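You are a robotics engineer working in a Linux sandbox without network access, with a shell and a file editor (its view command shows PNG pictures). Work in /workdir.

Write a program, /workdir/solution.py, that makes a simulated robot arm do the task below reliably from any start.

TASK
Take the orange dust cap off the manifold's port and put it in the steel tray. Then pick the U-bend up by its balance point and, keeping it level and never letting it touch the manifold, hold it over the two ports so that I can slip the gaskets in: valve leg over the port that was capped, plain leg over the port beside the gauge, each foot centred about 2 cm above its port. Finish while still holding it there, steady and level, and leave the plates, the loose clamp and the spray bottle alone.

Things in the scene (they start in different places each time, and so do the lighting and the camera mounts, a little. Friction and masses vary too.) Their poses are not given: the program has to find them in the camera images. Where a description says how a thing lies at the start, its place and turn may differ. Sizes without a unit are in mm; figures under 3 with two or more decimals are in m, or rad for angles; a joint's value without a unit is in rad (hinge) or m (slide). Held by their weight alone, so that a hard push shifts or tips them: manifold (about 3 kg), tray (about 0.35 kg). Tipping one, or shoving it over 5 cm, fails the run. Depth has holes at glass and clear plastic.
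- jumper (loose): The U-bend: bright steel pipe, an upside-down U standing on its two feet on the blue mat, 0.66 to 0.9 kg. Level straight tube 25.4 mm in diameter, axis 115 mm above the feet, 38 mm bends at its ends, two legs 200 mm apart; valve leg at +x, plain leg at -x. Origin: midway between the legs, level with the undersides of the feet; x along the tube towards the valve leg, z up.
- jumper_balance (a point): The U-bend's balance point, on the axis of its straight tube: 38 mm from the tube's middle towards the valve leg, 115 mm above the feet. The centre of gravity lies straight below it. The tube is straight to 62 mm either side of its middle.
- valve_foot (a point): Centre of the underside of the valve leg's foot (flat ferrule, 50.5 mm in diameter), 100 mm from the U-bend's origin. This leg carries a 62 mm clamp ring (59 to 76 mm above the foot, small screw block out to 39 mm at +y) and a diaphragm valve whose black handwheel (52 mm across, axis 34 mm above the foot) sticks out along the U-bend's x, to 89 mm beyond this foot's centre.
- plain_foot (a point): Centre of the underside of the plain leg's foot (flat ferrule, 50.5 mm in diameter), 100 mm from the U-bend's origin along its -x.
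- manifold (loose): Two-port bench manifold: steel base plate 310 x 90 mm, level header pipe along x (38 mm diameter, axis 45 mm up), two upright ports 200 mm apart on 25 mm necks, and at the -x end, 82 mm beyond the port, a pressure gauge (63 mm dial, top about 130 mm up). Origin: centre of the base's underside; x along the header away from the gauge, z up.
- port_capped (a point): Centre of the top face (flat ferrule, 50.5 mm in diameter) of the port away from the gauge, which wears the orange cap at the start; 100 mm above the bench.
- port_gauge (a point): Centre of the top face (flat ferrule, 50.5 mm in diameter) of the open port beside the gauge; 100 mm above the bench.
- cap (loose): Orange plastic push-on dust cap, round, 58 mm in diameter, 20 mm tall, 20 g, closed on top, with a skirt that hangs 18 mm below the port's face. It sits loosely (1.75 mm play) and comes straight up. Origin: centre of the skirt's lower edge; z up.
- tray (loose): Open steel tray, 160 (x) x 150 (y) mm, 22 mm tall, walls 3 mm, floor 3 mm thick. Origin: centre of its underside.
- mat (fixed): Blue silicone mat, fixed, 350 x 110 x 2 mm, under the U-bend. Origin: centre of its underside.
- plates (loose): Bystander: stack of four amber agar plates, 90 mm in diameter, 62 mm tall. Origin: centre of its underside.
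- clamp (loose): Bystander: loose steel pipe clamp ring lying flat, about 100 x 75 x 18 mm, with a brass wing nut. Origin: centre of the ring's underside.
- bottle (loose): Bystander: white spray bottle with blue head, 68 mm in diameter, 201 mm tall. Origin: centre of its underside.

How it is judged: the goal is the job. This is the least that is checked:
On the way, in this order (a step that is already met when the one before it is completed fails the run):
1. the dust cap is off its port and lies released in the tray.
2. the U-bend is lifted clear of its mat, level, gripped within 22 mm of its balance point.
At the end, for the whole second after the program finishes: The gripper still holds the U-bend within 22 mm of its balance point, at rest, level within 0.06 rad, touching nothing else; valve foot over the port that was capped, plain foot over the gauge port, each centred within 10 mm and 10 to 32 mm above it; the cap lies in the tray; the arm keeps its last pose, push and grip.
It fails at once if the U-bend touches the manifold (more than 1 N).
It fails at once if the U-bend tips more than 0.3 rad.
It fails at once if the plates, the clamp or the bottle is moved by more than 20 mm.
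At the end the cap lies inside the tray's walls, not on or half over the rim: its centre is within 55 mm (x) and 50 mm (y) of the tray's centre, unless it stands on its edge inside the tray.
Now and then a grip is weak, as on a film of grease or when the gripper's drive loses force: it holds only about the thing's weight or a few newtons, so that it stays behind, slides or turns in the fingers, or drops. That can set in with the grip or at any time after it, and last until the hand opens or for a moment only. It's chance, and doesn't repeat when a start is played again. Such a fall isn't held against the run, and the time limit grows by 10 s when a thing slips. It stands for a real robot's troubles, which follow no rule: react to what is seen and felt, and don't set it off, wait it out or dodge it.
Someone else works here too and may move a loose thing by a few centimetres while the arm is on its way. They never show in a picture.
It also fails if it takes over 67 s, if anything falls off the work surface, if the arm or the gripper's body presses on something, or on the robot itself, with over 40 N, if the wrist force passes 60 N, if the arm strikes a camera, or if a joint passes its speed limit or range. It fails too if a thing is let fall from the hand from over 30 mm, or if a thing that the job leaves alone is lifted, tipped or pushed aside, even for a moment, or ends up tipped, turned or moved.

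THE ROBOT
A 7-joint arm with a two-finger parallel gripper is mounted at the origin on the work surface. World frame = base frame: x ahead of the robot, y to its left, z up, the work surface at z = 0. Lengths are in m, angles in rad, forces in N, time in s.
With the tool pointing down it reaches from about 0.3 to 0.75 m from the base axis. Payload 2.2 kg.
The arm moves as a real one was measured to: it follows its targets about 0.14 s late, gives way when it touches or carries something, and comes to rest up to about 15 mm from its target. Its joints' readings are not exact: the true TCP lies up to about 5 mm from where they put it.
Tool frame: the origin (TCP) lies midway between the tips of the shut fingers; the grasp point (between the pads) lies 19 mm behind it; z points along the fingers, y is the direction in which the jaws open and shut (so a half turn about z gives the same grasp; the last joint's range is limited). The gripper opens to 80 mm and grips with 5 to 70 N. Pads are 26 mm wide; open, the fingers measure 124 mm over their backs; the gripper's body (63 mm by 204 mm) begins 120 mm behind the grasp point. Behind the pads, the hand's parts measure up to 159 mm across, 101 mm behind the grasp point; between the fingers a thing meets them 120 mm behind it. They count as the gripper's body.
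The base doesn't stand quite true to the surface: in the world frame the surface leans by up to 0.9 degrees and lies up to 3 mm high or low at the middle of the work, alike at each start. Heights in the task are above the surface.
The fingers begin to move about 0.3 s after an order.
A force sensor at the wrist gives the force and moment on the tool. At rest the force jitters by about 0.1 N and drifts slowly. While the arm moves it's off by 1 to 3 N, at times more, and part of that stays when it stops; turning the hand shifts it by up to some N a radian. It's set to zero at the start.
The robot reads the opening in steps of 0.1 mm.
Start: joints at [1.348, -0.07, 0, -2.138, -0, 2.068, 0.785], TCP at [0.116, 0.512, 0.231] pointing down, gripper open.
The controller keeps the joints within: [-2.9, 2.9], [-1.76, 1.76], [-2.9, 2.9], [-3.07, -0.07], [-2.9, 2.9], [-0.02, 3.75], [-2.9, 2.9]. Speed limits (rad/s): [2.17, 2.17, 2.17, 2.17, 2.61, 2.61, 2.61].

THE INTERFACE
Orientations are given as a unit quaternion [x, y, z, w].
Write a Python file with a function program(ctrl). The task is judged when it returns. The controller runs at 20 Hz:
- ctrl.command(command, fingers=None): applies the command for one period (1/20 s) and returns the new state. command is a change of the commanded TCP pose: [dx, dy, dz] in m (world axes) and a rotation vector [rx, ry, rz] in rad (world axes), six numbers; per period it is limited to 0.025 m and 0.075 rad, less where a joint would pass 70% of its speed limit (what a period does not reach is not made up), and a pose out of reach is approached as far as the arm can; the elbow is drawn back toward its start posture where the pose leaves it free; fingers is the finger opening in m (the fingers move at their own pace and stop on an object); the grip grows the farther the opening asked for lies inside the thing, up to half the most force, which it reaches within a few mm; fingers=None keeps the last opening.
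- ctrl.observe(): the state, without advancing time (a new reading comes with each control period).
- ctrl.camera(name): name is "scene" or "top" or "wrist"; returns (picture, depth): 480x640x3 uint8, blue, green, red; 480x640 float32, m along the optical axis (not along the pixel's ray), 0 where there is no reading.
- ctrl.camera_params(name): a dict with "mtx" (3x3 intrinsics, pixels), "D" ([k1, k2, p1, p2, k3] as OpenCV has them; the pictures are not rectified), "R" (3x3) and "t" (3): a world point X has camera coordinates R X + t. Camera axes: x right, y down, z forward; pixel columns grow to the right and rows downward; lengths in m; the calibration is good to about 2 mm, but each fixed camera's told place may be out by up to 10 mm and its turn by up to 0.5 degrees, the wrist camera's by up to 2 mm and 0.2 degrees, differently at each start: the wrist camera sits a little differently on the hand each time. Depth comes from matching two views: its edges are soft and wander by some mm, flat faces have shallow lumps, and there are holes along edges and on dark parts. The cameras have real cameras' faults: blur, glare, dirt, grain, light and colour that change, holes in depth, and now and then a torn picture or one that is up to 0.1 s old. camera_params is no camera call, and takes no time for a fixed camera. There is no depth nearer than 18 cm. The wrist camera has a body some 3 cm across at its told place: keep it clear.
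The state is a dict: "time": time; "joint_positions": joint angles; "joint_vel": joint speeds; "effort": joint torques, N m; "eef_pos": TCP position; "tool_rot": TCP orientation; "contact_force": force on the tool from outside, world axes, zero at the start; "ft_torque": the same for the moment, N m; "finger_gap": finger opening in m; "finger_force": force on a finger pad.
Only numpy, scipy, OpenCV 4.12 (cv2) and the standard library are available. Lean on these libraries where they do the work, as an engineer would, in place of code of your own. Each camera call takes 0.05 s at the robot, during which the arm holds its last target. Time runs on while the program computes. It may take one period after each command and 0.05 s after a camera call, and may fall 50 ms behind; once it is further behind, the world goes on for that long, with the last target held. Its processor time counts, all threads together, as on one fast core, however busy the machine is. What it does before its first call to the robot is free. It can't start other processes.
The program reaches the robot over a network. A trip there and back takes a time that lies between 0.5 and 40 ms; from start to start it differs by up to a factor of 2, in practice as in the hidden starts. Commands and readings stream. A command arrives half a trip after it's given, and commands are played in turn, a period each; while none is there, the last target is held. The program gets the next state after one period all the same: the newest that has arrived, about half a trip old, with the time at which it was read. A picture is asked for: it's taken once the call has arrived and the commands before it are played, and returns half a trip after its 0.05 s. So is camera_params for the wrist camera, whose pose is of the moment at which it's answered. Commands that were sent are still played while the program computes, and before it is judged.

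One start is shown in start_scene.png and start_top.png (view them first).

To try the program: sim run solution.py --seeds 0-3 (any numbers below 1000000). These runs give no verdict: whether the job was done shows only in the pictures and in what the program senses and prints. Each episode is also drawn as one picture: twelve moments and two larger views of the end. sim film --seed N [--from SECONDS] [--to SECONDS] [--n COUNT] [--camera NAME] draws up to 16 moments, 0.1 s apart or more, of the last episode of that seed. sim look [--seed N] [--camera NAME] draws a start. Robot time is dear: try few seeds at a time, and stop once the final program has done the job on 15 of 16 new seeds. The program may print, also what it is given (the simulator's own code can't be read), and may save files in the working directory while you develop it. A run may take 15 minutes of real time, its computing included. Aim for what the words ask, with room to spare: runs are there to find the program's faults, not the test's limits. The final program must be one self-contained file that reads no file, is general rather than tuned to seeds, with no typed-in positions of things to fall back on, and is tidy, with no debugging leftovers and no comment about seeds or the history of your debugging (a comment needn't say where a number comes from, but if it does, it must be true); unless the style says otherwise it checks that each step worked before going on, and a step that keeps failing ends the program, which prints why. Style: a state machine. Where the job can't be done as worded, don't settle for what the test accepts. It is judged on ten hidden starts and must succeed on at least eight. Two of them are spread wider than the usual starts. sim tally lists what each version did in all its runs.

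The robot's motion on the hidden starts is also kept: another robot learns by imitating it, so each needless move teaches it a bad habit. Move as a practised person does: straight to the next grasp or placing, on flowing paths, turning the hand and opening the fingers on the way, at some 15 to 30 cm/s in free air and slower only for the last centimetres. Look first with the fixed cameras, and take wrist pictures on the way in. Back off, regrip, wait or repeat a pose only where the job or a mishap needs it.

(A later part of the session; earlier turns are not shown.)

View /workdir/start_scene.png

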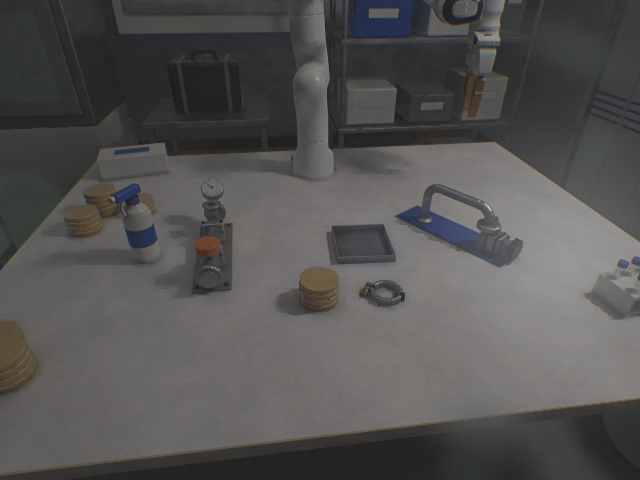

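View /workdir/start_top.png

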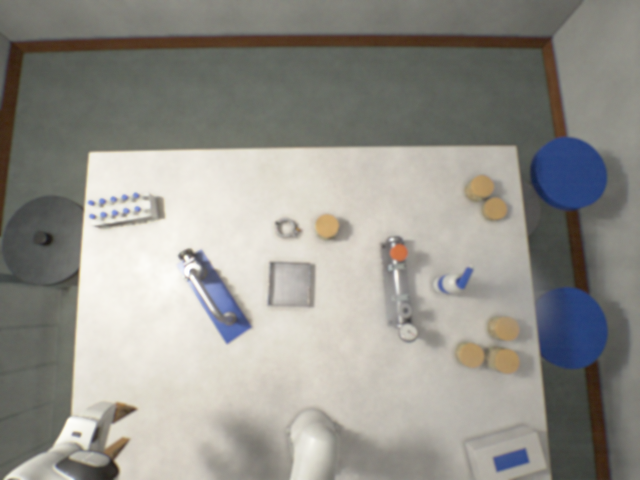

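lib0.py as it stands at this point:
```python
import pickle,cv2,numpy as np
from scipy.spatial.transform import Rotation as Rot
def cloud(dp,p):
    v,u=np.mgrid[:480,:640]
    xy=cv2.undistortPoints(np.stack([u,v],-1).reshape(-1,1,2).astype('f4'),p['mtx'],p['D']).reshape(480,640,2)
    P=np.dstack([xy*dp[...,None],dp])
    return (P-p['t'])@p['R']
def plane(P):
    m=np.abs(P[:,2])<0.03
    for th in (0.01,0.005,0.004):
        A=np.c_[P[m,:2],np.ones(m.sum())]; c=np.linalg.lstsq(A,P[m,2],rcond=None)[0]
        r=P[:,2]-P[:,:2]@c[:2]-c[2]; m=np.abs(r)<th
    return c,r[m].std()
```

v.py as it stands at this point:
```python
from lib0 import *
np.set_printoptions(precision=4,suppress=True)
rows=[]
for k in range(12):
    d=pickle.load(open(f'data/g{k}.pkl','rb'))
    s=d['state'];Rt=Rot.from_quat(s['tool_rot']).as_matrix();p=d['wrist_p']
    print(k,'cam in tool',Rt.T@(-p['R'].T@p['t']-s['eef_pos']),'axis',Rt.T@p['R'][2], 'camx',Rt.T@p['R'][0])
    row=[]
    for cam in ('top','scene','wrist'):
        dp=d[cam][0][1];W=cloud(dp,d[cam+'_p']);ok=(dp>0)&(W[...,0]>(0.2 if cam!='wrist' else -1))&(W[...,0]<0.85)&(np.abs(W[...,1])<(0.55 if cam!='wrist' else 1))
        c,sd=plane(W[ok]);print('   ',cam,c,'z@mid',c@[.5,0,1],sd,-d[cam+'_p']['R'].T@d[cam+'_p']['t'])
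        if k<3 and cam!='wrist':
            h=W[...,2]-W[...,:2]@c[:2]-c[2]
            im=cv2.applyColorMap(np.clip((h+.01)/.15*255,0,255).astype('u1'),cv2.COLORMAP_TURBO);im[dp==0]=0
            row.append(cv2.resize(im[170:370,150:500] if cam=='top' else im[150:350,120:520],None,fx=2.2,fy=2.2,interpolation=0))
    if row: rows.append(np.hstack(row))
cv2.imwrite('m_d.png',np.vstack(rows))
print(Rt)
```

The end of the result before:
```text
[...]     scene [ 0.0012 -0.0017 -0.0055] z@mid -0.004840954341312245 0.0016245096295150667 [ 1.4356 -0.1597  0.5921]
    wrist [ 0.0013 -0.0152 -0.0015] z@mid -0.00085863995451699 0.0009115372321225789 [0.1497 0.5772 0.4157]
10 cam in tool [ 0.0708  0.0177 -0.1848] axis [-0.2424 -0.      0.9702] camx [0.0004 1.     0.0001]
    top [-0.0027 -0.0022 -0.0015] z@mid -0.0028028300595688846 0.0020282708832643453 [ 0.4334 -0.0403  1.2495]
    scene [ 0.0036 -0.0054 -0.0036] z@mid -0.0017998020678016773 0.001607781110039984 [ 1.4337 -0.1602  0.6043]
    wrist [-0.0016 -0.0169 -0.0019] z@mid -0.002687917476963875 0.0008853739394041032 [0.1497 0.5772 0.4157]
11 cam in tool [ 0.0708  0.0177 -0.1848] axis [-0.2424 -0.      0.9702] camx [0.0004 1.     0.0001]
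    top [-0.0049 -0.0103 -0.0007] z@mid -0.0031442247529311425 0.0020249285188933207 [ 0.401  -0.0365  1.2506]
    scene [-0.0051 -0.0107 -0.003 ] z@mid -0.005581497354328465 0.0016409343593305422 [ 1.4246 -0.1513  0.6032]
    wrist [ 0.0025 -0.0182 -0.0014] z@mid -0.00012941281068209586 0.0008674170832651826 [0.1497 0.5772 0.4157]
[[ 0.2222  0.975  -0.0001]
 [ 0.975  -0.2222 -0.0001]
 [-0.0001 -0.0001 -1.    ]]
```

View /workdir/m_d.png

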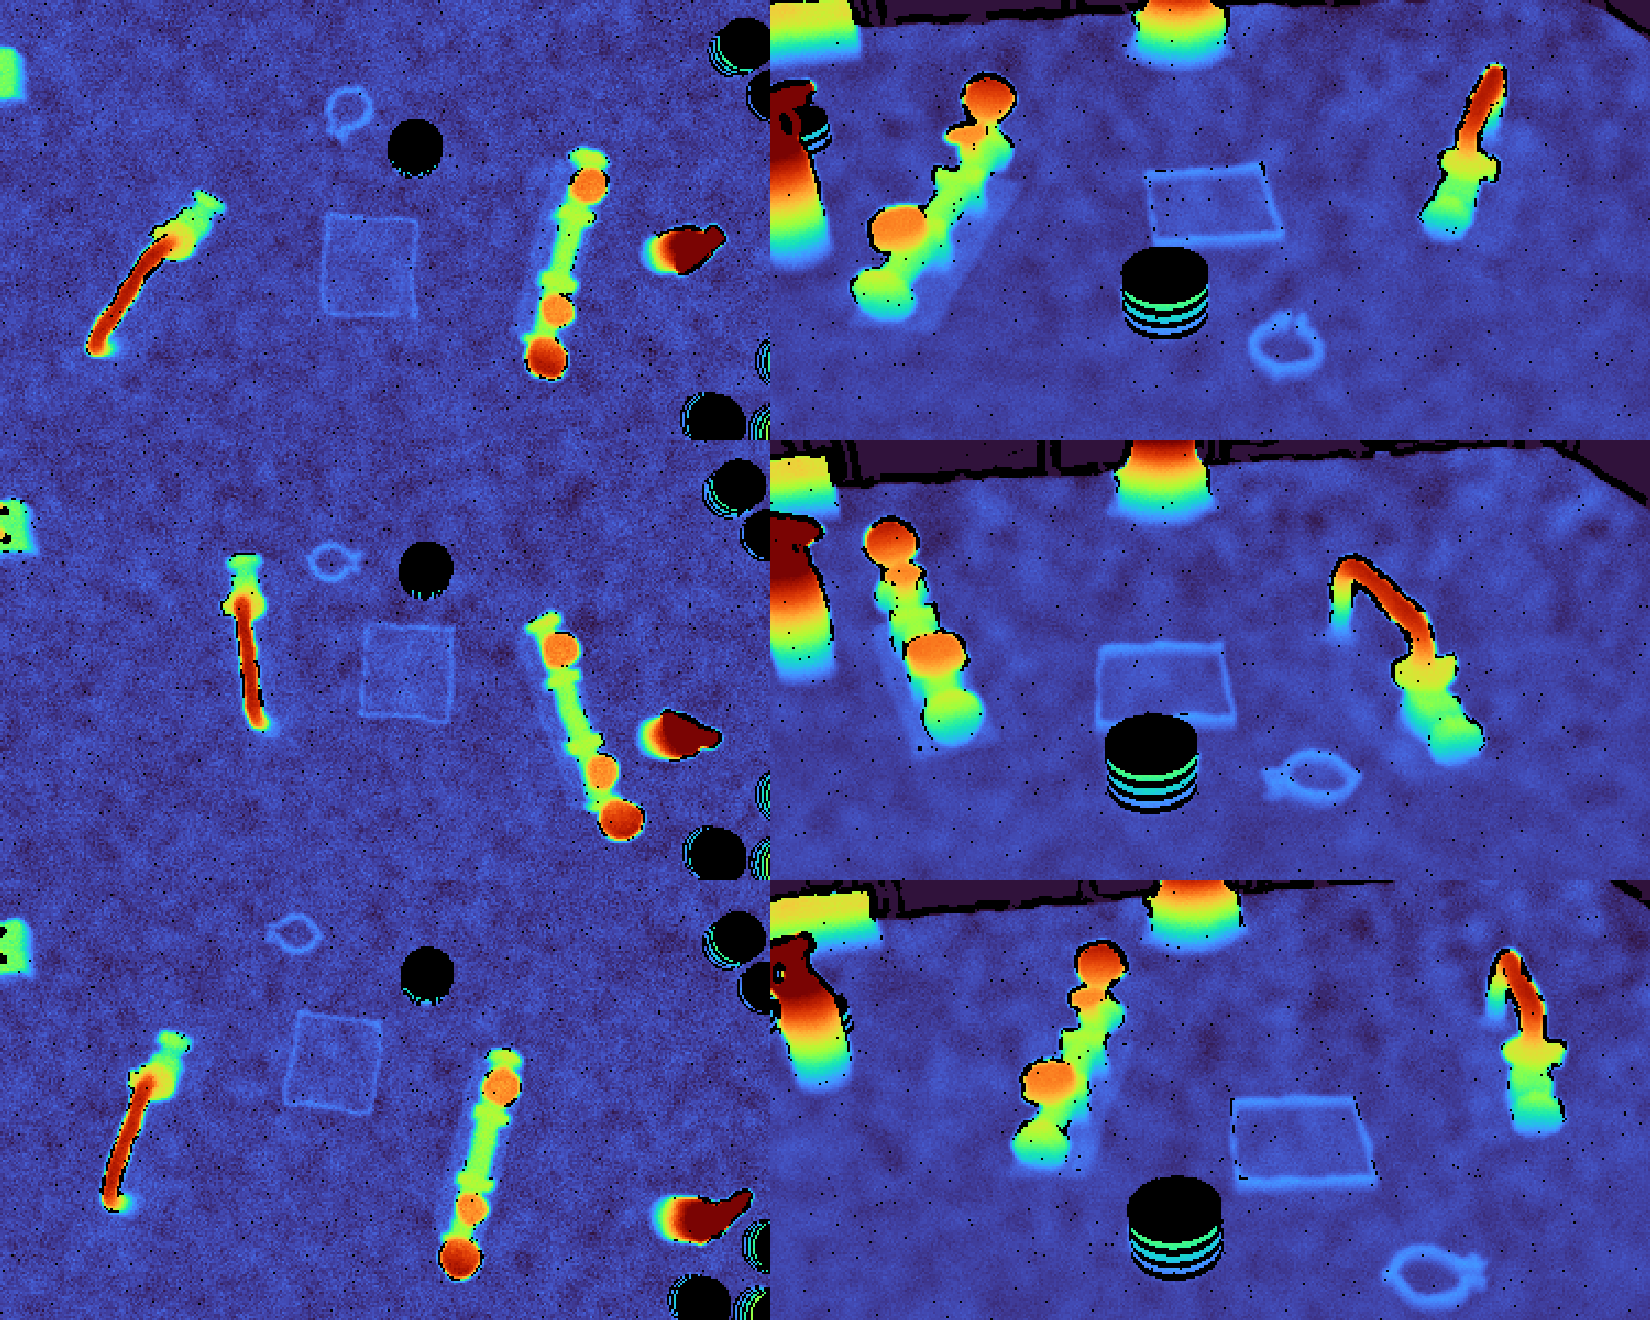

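```bash
cd /workdir; cat > v.py <<'E'
from lib0 import *
d=pickle.load(open('data/g0.pkl','rb'))
W=cloud(d['top'][0][1],d['top_p'])
for n,(u,v) in dict(cap=(417,253),gport=(403,310),valve=(235,275),plain=(197,322),tray=(320,290)).items(): print(n,W[v,u])
E
python3 v.py
cat > ex1.py <<'E'
import numpy as np, pickle, time
from scipy.spatial.transform import Rotation as Rot
def program(ctrl):
    log=[];pics=[]
    s=ctrl.observe(); cur=np.r_[s['eef_pos'],1.3467]
    def step(d,f=None):
        nonlocal cur
        s=ctrl.command([d[0],d[1],d[2],0,0,d[3]],f); cur=cur+d; log.append((cur.copy(),s))
    def pic(n='wrist',tag=''):
        a=ctrl.observe(); im=ctrl.camera(n); b=ctrl.observe(); pics.append(dict(tag=tag,cam=n,a=a,b=b,im=im,i=len(log)))
        if tag!='mv': pics[-1]['p']=ctrl.camera_params(n); pics[-1]['c']=ctrl.observe()
    def go(g,T,every=0,hold=14):
        a=cur.copy();n=int(T*20)
        for i in range(1,n+1):
            u=i/n;u=u**3*(10-15*u+6*u*u)
            step(a+(np.array(g)-a)*u-cur)
            if every and i%every==0: pic(tag='mv')
        for i in range(hold): step(np.zeros(4))
    pic('top','s');pic('scene','s')
    go([.47,.33,.26,-.5],2.5);pic(tag='u')
    go([.50,.30,.17,-.5],1);pic(tag='u')
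    go([.42,.20,.22,-.5],1.2,4);pic(tag='u')
    go([.50,.42,.22,-.5],1.6,4);pic(tag='u')
    go([.50,-.1,.25,-.2],2.6,5);pic(tag='m')
    go([.40,-.27,.25,-.2],1.5);pic(tag='m')
    go([.58,-.31,.25,-.2],1.5);pic(tag='m')
    go([.58,-.31,.15,-.2],1.0,4);pic(tag='m')
    go([.42,-.18,.18,-.2],1.5);pic(tag='m');pic('top','e');pic('scene','e')
    pickle.dump((log,pics),open('data/ex1.pkl','wb'))
E
```

```text
cap [ 0.6152536  -0.36457301  0.10863671]
gport [ 0.42321202 -0.3100839   0.09864236]
valve [0.54978224 0.26355462 0.0690857 ]
plain [0.39054361 0.37154654 0.11505842]
tray [ 0.49950518 -0.03160033  0.00350763]
```

```bash
cd /workdir; sed -i 's/\[.58,-.31,.25,-.2\]/[.60,-.36,.25,-.2]/; s/\[.58,-.31,.15,-.2\]/[.60,-.36,.16,-.2]/; s/\[.40,-.27,.25,-.2\]/[.38,-.31,.25,-.2]/' ex1.py; sim run ex1.py --seeds 0-0; cat > v.py <<'E'
from lib0 import *
np.set_printoptions(precision=4,suppress=True,linewidth=200)
log,pics=pickle.load(open('data/ex1.pkl','rb'))
for i,(c,s) in enumerate(log):
    if i%3==0 and i<200 or i%10==0:
        R=Rot.from_quat(s['tool_rot']); R0=Rot.from_euler('z',c[3])*Rot.from_euler('x',np.pi)
        print(i,round(s['time'],3),c[:3],(s['eef_pos']-c[:3])*1000,(R*R0.inv()).as_rotvec(),s['contact_force'].round(1))
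for p in pics: print(p['tag'],p['a']['time'],p['b']['time'],p.get('c',{}).get('time'))
ims=[p['im'][0] for p in pics if p['tag'] in 'um']
cv2.imwrite('m_d.png',np.vstack([np.hstack(ims[i:i+3]) for i in range(0,9,3)]))
E
python3 v.py; ls pics; python3 -c "import matplotlib"
```

View /workdir/m_d.png

```text
seed 0: stopped at 23.32 s: the program stopped with an error, or used up its computing time (23.32 s)
  peaks (forces smoothed over 0.04 s; joint_speed as a share of its limit): {'wrist_N': 1.5, 'joint_speed': 0.53}
  printed:
    Traceback (most recent call last):
      File "/workdir/ex1.py", line 29, in program
        pickle.dump((log,pics),open('data/ex1.pkl','wb'))
        ~~~~~~~~~~~^^^^^^^^^^^^^^^^^^^^^^^^^^^^^^^^^^^^^^
    OSError: [Errno 27] File too large
seed 0 drawn, picture: /workdir/pics/film_13_0.png
1 run
film_13_0.png
Traceback (most recent call last):
  File "/workdir/v.py", line 3, in <module>
    log,pics=pickle.load(open('data/ex1.pkl','rb'))
             ~~~~~~~~~~~^^^^^^^^^^^^^^^^^^^^^^^^^^^
_pickle.UnpicklingError: pickle data was truncated
Traceback (most recent call last):
  File "<string>", line 1, in <module>
    import matplotlib
ModuleNotFoundError: No module named 'matplotlib'
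```

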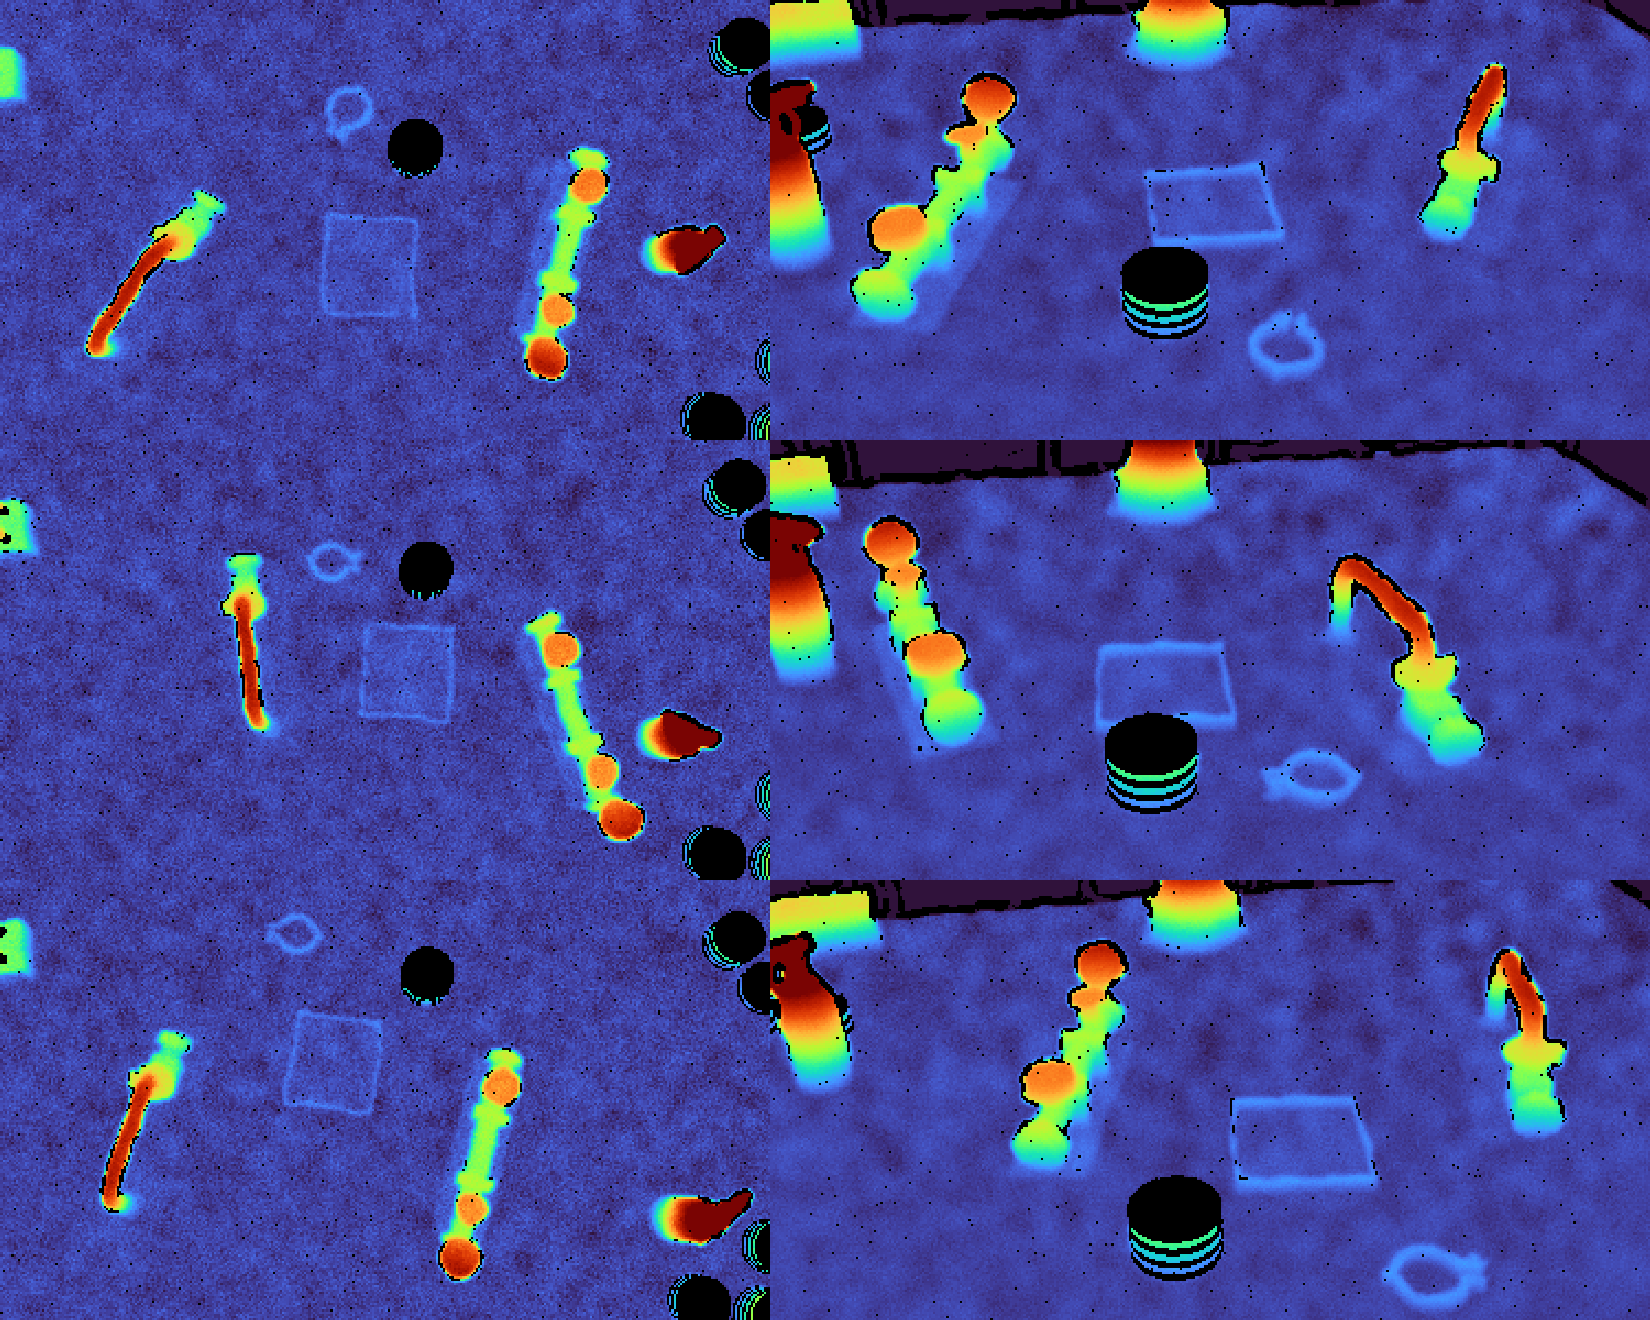

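```bash
cd /workdir; ls -la data/ex1.pkl; rm data/ex1.pkl; sed -i '$d' ex1.py; cat >> ex1.py <<'E'
    pickle.dump(log,open('data/ex1_log.pkl','wb'))
    for i,p in enumerate(pics): pickle.dump(p,open(f'data/ex1_p{i:02d}.pkl','wb'))
E
sim run ex1.py --seeds 0-0; sed -i "s#^log,pics=.*#import glob;log=pickle.load(open('data/ex1_log.pkl','rb'));pics=[pickle.load(open(f,'rb')) for f in sorted(glob.glob('data/ex1_p*'))]#" v.py; python3 v.py
```

View /workdir/m_d.png

```text
-rw-r--r-- 1 agent agent 67108864 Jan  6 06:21 data/ex1.pkl
seed 0: ran (24.74 s, 0.12 s of it while the program computed)
  peaks (forces smoothed over 0.04 s; joint_speed as a share of its limit): {'wrist_N': 1.5, 'joint_speed': 0.53}
seed 0 drawn, picture: /workdir/pics/film_14_0.png
1 run
0 0.167 [0.1167 0.512  0.231 ] [0.0048 0.0412 0.0039] [-0.      0.0001  0.0001] [0.1 0.  0. ]
3 0.317 [0.1183 0.5112 0.2312] [-1.4753  0.8058 -0.1336] [-0.0001  0.0001  0.0082] [-0.2 -0.1  0.2]
6 0.467 [0.1244 0.508  0.2317] [-5.8897  3.6091 -0.6336] [0.     0.0004 0.0368] [-0.6  0.  -0.2]
9 0.617 [0.1371 0.5015 0.2327] [-12.5287   8.659   -1.7274] [0.0001 0.0011 0.0753] [-0.9  0.4 -0.2]
10 0.667 [0.143  0.4985 0.2332] [-14.8508  10.7359  -2.2557] [0.0001 0.0014 0.0879] [-0.9  0.6  0.3]
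12 0.767 [0.1571 0.4912 0.2343] [-19.3078  15.0351  -3.8837] [-0.0006  0.0024  0.1132] [-1.9  0.1  1. ]
15 0.917 [0.184  0.4774 0.2365] [-24.6213  21.5223  -6.9428] [-0.0017  0.0043  0.1492] [-0.7  0.  -1.1]
18 1.067 [0.2168 0.4604 0.2392] [-28.7248  26.0194  -8.9208] [-0.0018  0.007   0.1799] [-0.5  1.6 -0.2]
20 1.167 [0.2412 0.4479 0.2412] [-30.9562  27.6059  -9.1053] [-0.0005  0.0089  0.1959] [ 0.3  0.2 -0.8]
21 1.217 [0.254  0.4413 0.2423] [-31.9184  28.0581  -8.9482] [0.0006 0.0097 0.2025] [ 0.9  0.6 -1. ]
24 1.367 [0.2933 0.421  0.2455] [-33.8393  27.6594  -8.9087] [0.0045 0.0104 0.2156] [ 0.1  1.8 -0.7]
27 1.517 [0.3327 0.4007 0.2487] [-35.1005  24.1564 -10.6755] [0.008  0.0095 0.2179] [ 1.1  0.8 -0.6]
30 1.667 [0.3698 0.3816 0.2518] [-36.1723  18.8737  -9.5093] [0.0133 0.0075 0.2093] [ 1.3 -1.1 -0.1]
33 1.817 [0.4027 0.3647 0.2545] [-35.1492  13.3865  -5.2178] [0.0185 0.0023 0.1904] [ 0.5 -0.6 -0.6]
36 1.967 [0.4296 0.3508 0.2567] [-30.68     8.7787  -2.8769] [ 0.0175 -0.0034  0.1631] [ 1.6 -1.8 -0.1]
39 2.117 [0.4495 0.3405 0.2583] [-23.6113   4.6348  -2.9646] [ 0.0111 -0.008   0.1299] [ 0.4 -1.4  0.6]
40 2.167 [0.4546 0.338  0.2587] [-20.9943   3.327   -3.2686] [ 0.0084 -0.0091  0.1182] [ 0.5 -1.1 -0.4]
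42 2.267 [0.4622 0.334  0.2594] [-15.6716   0.8991  -3.747 ] [ 0.0034 -0.011   0.0944] [ 0.8 -0.8  0.4]
45 2.417 [0.4684 0.3308 0.2599] [-8.2588 -2.3232 -4.0625] [-0.0025 -0.0129  0.0609] [ 1.  -1.1 -0.2]
48 2.567 [0.47 0.33 0.26] [-2.6194 -4.7786 -3.9363] [-0.0056 -0.0136  0.0352] [ 1.  -1.3  0.1]
50 2.667 [0.47 0.33 0.26] [-0.8468 -5.3299 -3.7662] [-0.0063 -0.0136  0.026 ] [ 0.7 -1.1 -0.2]
51 2.717 [0.47 0.33 0.26] [-0.5879 -5.2593 -3.6598] [-0.0064 -0.0136  0.0237] [ 0.7 -0.8 -0.4]
54 2.867 [0.47 0.33 0.26] [-0.9554 -4.4396 -3.4537] [-0.0061 -0.0133  0.0214] [ 0.3 -1.2 -0. ]
57 3.017 [0.47 0.33 0.26] [-1.2374 -3.9997 -3.4306] [-0.0058 -0.013   0.0208] [ 0.5 -1.2  0. ]
60 3.167 [0.47 0.33 0.26] [-1.2258 -3.9804 -3.4309] [-0.0054 -0.0127  0.0204] [ 0.5 -1.  -0.3]
63 3.317 [0.47 0.33 0.26] [-1.2182 -3.994  -3.5104] [-0.0051 -0.0124  0.0203] [ 0.7 -1.2 -0.2]
66 3.533 [0.4708 0.3292 0.2576] [-2.0489 -3.1541 -1.156 ] [-0.0048 -0.0121  0.0201] [ 0.6 -0.9 -0.1]
69 3.683 [0.4749 0.3251 0.2453] [-5.6227 -0.1461  9.5687] [-0.0065 -0.01    0.0181] [ 0.3 -0.8  0.4]
70 3.733 [0.4771 0.3229 0.2388] [-7.1878  0.9497 14.334 ] [-0.0084 -0.008   0.0161] [ 0.  -0.9  0.3]
72 3.833 [0.4822 0.3178 0.2234] [-8.4485  3.5808 23.2994] [-0.0112 -0.0074  0.009 ] [ 0.5 -1.   1.3]
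75 3.983 [0.4905 0.3095 0.1986] [-7.5528  5.6932 27.8243] [-0.0146 -0.0098 -0.0025] [-0.1 -0.7  1.1]
78 4.133 [0.4969 0.3031 0.1793] [-5.1115  3.4174 20.16  ] [-0.0183 -0.0078 -0.0061] [ 0.7 -2.7 -0.5]
80 4.233 [0.4992 0.3008 0.1724] [-2.7254  0.3375 11.363 ] [-0.021  -0.0054 -0.0071] [ 0.8 -2.  -0.5]
81 4.283 [0.4997 0.3003 0.1708] [-1.4695 -1.2581  6.849 ] [-0.0222 -0.0042 -0.0075] [ 0.8 -1.3 -1. ]
84 4.433 [0.5  0.3  0.17] [ 1.234  -4.1867 -2.2016] [-0.0246 -0.0019 -0.0082] [ 0.6 -1.1 -0.8]
87 4.583 [0.5  0.3  0.17] [ 1.3267 -3.4816 -2.9165] [-0.0233 -0.0019 -0.0074] [ 0.6 -1.1 -0. ]
90 4.733 [0.5  0.3  0.17] [ 0.823  -2.3615 -3.0037] [-0.022  -0.0015 -0.0057] [ 0.5 -1.1  0.2]
93 4.883 [0.5  0.3  0.17] [ 0.6532 -2.0054 -3.0801] [-0.0209 -0.0009 -0.0053] [ 0.4 -1.1 -0.1]
96 5.033 [0.5  0.3  0.17] [ 0.6391 -1.9717 -3.1912] [-0.02   -0.0003 -0.0056] [ 0.4 -1.1 -0.2]
99 5.25 [0.4996 0.2995 0.1703] [ 0.9461 -1.3112 -3.5555] [-0.0189  0.0005 -0.0056] [ 0.3 -1.4 -0. ]
100 5.3 [0.4987 0.2984 0.1708] [ 1.8457 -0.1984 -4.0888] [-0.0186  0.0005 -0.0056] [ 0.5 -1.  -0.1]
102 5.458 [0.4948 0.2935 0.1732] [ 5.9392  4.2018 -6.5846] [-0.0181  0.0011 -0.0067] [ 0.2 -1.3  0. ]
105 5.608 [0.4832 0.279  0.1805] [ 17.1154  15.8923 -13.3859] [-0.0176  0.0021 -0.0094] [ 0.9 -0.1 -0.1]
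108 5.817 [0.4662 0.2578 0.1911] [ 25.629   24.4667 -17.6687] [-0.0121  0.0044 -0.0123] [ 1.  -0.8 -0.1]
110 5.975 [0.4538 0.2422 0.1989] [ 24.8568  24.0993 -15.5059] [-0.0041  0.0074 -0.0147] [ 0.9 -1.6  0.5]
111 6.025 [0.4477 0.2347 0.2027] [ 26.3398  26.6403 -15.7197] [-0.0013  0.0081 -0.0153] [ 0.7 -0.5  0.5]
114 6.242 [0.4322 0.2152 0.2124] [ 19.9206  21.0395 -10.4038] [ 0.0025  0.0111 -0.0157] [-0.4 -1.6  0.3]
117 6.392 [0.4228 0.2035 0.2182] [16.9804 19.5898 -8.7257] [ 0.0047  0.0106 -0.0152] [ 0.3 -1.4 -0. ]
120 6.608 [0.4201 0.2001 0.22  ] [ 8.1621 11.145  -4.5766] [ 0.008   0.0094 -0.015 ] [ 0.1 -1.3  0. ]
123 6.817 [0.42 0.2  0.22] [ 4.6572  7.9215 -4.0447] [ 0.0095  0.0098 -0.0149] [ 0.3 -1.1 -0.2]
126 6.967 [0.42 0.2  0.22] [ 4.2134  7.5136 -4.5677] [ 0.0086  0.0107 -0.0145] [ 0.2 -1.  -0. ]
129 7.117 [0.42 0.2  0.22] [ 4.2142  7.4244 -4.5818] [ 0.0078  0.0102 -0.014 ] [ 0.4 -0.8 -0. ]
130 7.167 [0.42 0.2  0.22] [ 4.2222  7.3302 -4.5997] [ 0.0074  0.0101 -0.0139] [ 0.4 -0.8  0.1]
132 7.267 [0.42 0.2  0.22] [ 4.2893  7.2134 -4.5735] [ 0.0068  0.0098 -0.0136] [ 0.3 -0.7 -0.2]
135 7.417 [0.42 0.2  0.22] [ 4.4479  6.9688 -4.4849] [ 0.006   0.0091 -0.0133] [ 0.3 -0.9 -0.2]
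138 7.633 [0.4206 0.2016 0.22  ] [ 3.9917  5.1703 -4.4509] [ 0.005   0.0085 -0.013 ] [ 0.7 -1.  -0.1]
140 7.8 [0.4224 0.2065 0.22  ] [ 1.7427  1.1347 -4.3927] [ 0.004   0.0079 -0.0105] [ 0.8 -0.8 -0.1]
141 7.85 [0.4239 0.2107 0.22  ] [-0.1054 -2.4191 -4.402 ] [ 0.0037  0.0078 -0.009 ] [ 0.9 -1.2  0. ]
144 8.067 [0.4311 0.2306 0.22  ] [ -9.2726 -14.5055  -2.9724] [0.0017 0.0033 0.0085] [ 0.  -0.8 -0.1]
147 8.217 [0.442  0.2605 0.22  ] [-16.7969 -33.4567  -0.1937] [ 0.0006 -0.0048  0.0147] [-0.5 -1.7  0.2]
150 8.425 [0.4553 0.2971 0.22  ] [-17.0186 -41.615    1.2824] [-0.0025 -0.0156  0.0162] [ 0.2 -2.3  0.3]
153 8.633 [0.4693 0.3355 0.22  ] [-14.7566 -39.0255   0.1181] [-0.0012 -0.0208  0.0171] [ 0.6 -2.2 -0.9]
156 8.842 [0.482  0.3704 0.22  ] [-12.7896 -31.6189  -0.8293] [ 0.0007 -0.0175  0.0168] [ 0.3 -0.1 -0.3]
159 8.992 [0.4917 0.3972 0.22  ] [-13.6243 -32.8923  -1.9652] [ 0.0021 -0.0132  0.0163] [ 0.2 -1.8  0.7]
160 9.108 [0.4941 0.4039 0.22  ] [ -9.4705 -21.2819  -2.3131] [ 0.0037 -0.0105  0.0162] [ 0.2 -0.5  0. ]
162 9.208 [0.4976 0.4135 0.22  ] [ -8.6442 -19.8222  -3.2696] [ 0.0042 -0.008   0.0159] [ 0.  -1.5 -0.7]
165 9.417 [0.4998 0.4195 0.22  ] [-3.8685 -9.8734 -3.9183] [ 0.0049 -0.0051  0.0155] [ 0.5 -0.9  0.1]
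168 9.625 [0.5  0.42 0.22] [-0.9907 -4.9111 -4.1247] [ 0.005  -0.0038  0.0154] [ 0.9 -0.9  0.2]
170 9.725 [0.5  0.42 0.22] [-0.5028 -4.5578 -3.8924] [ 0.0049 -0.0036  0.0154] [ 0.4 -1.3 -0.2]
171 9.775 [0.5  0.42 0.22] [-0.4594 -4.4775 -3.7124] [ 0.0049 -0.0036  0.0154] [ 0.4 -1.4  0.1]
174 9.925 [0.5  0.42 0.22] [-0.3823 -4.4389 -3.3877] [ 0.0049 -0.0037  0.0154] [ 0.6 -1.3  0. ]
177 10.075 [0.5  0.42 0.22] [-0.445  -4.3537 -3.3503] [ 0.0049 -0.0037  0.0156] [ 0.3 -1.3  0.2]
180 10.225 [0.5  0.42 0.22] [-0.6228 -4.138  -3.3153] [ 0.005  -0.0037  0.016 ] [ 0.4 -1.2  0.2]
183 10.442 [0.5    0.4197 0.22  ] [-0.8141 -3.6762 -3.3987] [ 0.0048 -0.0037  0.0162] [ 0.5 -1.1  0.2]
186 10.592 [0.5    0.416  0.2202] [-0.5303 -0.3336 -3.6237] [ 0.0044 -0.0039  0.0135] [ 0.5 -1.   0.2]
189 10.808 [0.5    0.4052 0.2209] [ 1.4074  7.9202 -4.3509] [ 0.0029 -0.0044  0.0025] [ 0.1 -1.1  0.2]
190 10.858 [0.5    0.3996 0.2212] [ 2.351  12.2516 -4.6863] [ 0.0021 -0.0047 -0.003 ] [ 0.  -0.9  0. ]
192 11.017 [0.5    0.3851 0.222 ] [ 6.6954 18.7644 -6.4198] [-0.003  -0.0052 -0.0147] [ 0.9 -1.1  0.1]
195 11.167 [0.5    0.3551 0.2237] [ 8.566  34.7044 -9.0046] [-0.0114 -0.0023 -0.0228] [-0.4  0.5 -0.6]
198 11.375 [0.5    0.3158 0.226 ] [11.2149 35.6282 -8.032 ] [-0.0207  0.0017 -0.0261] [ 0.6 -1.2  0. ]
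200 11.475 [0.5    0.285  0.2278] [12.1561 45.142  -7.5836] [-0.0225  0.0019 -0.0305] [ 0.7 -0.1 -1.7]
210 12.1 [0.5    0.1042 0.2382] [10.0791 49.7071 -6.326 ] [-0.0134  0.0155 -0.0414] [ 0.4  0.  -0.6]
220 12.725 [ 0.5    -0.0462  0.2469] [ 6.9291 33.363  -6.003 ] [ 0.0053  0.0104 -0.0354] [ 0.7 -0.9  0.6]
230 13.35 [ 0.5    -0.0991  0.2499] [ 0.0495  9.2954 -8.0134] [ 0.0094  0.0066 -0.0172] [ 0.8 -0.9  0.2]
240 13.917 [ 0.5  -0.1   0.25] [-0.1588  4.0686 -6.4219] [ 0.0045  0.004  -0.0113] [ 0.4 -0.7 -0.1]
250 14.483 [ 0.499  -0.1018  0.25  ] [ 0.7283  4.1829 -5.5516] [-0.0016  0.0034 -0.0098] [ 0.5 -0.7  0. ]
260 14.983 [ 0.4548 -0.1791  0.25  ] [30.1665 35.0611 -5.9268] [ 0.0008  0.0061 -0.0096] [ 0.6  0.3 -0.6]
270 15.483 [ 0.3904 -0.2918  0.25  ] [21.5368 20.8477 -3.9501] [ 0.0063  0.0011 -0.0155] [-0.  -1.7  0.9]
280 15.983 [ 0.38 -0.31  0.25] [ 3.5206  0.1307 -4.0138] [ 0.0068  0.0002 -0.0135] [ 0.5 -0.6 -0.1]
290 16.483 [ 0.38 -0.31  0.25] [ 3.6968 -0.1758 -2.1827] [-0.0033  0.0036 -0.0088] [ 0.8 -0.8 -0.2]
300 17.05 [ 0.4159 -0.3182  0.25  ] [-27.2793   9.532   -0.6341] [-0.0087  0.0037 -0.0028] [-0.1 -0.8  0.1]
310 17.55 [ 0.5424 -0.3469  0.25  ] [-49.4276  16.9354   3.0259] [-0.018  -0.0113  0.0192] [ 0.6  0.1 -1.1]
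320 18.05 [ 0.5999 -0.36    0.25  ] [-11.8897   5.0041  -5.461 ] [-0.0205  0.0085  0.0219] [ 1.1 -0.9  0.1]
330 18.55 [ 0.6  -0.36  0.25] [-3.4445  0.6801 -3.5914] [-0.0154  0.0054  0.0197] [ 0.6 -0.8  0.3]
340 19.175 [ 0.6    -0.36    0.2407] [-2.5341  2.4468  4.389 ] [-0.0074  0.0027  0.0185] [ 0.4 -0.5  0.3]
350 19.8 [ 0.6    -0.36    0.1693] [ 0.5538  0.8635 13.6887] [-0.0016  0.0091  0.0177] [ 0.3 -0.5 -0.2]
360 20.425 [ 0.6  -0.36  0.16] [ 0.2375  2.0884 -1.2347] [0.0021 0.0082 0.017 ] [ 0.6 -1.  -0.1]
370 20.992 [ 0.5999 -0.3599  0.16  ] [ 0.8091  2.7636 -1.3535] [0.0059 0.0057 0.0158] [ 0.6 -0.8 -0. ]
380 21.492 [ 0.5529 -0.3129  0.1652] [ 37.556  -29.585  -12.2791] [0.0115 0.0014 0.0117] [ 0.8 -1.5 -0.8]
390 21.992 [ 0.4494 -0.2094  0.1767] [ 46.7943 -32.7007  -5.8333] [0.0255 0.0096 0.0109] [ 0.4 -0.7  0.8]
400 22.492 [ 0.42 -0.18  0.18] [ 4.2368 -1.0435 -2.0955] [0.0185 0.0109 0.0129] [-0.3 -0.4 -0. ]
410 22.992 [ 0.42 -0.18  0.18] [ 2.1875 -0.2294 -3.0524] [0.0174 0.0093 0.0124] [ 0.7 -0.7 -0.1]
s 0.0 0.0583 0.0583
s 0.0583 0.1167 0.1167
u 3.3167 3.375 3.3833
u 5.0833 5.1417 5.15
mv 5.35 5.4083 None
mv 5.6083 5.6667 None
mv 5.8667 5.925 None
mv 6.125 6.1917 None
mv 6.3917 6.4583 None
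mv 6.6583 6.7167 None
u 7.4167 7.475 7.4833
mv 7.6833 7.75 None
mv 7.95 8.0167 None
mv 8.2167 8.275 None
mv 8.475 8.5333 None
mv 8.7333 8.7917 None
mv 8.9917 9.0583 None
mv 9.2583 9.3167 None
mv 9.5167 9.575 None
u 10.275 10.3333 10.3417
mv 10.5917 10.6583 None
mv 10.9083 10.9667 None
mv 11.2167 11.275 None
mv 11.525 11.5833 None
mv 11.8333 11.9 None
mv 12.15 12.2167 None
mv 12.4667 12.525 None
mv 12.775 12.8333 None
mv 13.0833 13.15 None
mv 13.4 13.4667 None
m 14.2667 14.325 14.3333
m 16.5333 16.5917 16.6
m 18.8 18.8667 18.8667
mv 19.0667 19.125 None
mv 19.325 19.3833 None
mv 19.5833 19.65 None
mv 19.85 19.9167 None
mv 20.1167 20.175 None
m 20.875 20.9333 20.9417
m 23.1417 23.2083 23.2083
e 23.2083 23.2667 23.2667
e 23.2667 23.325 23.325
```

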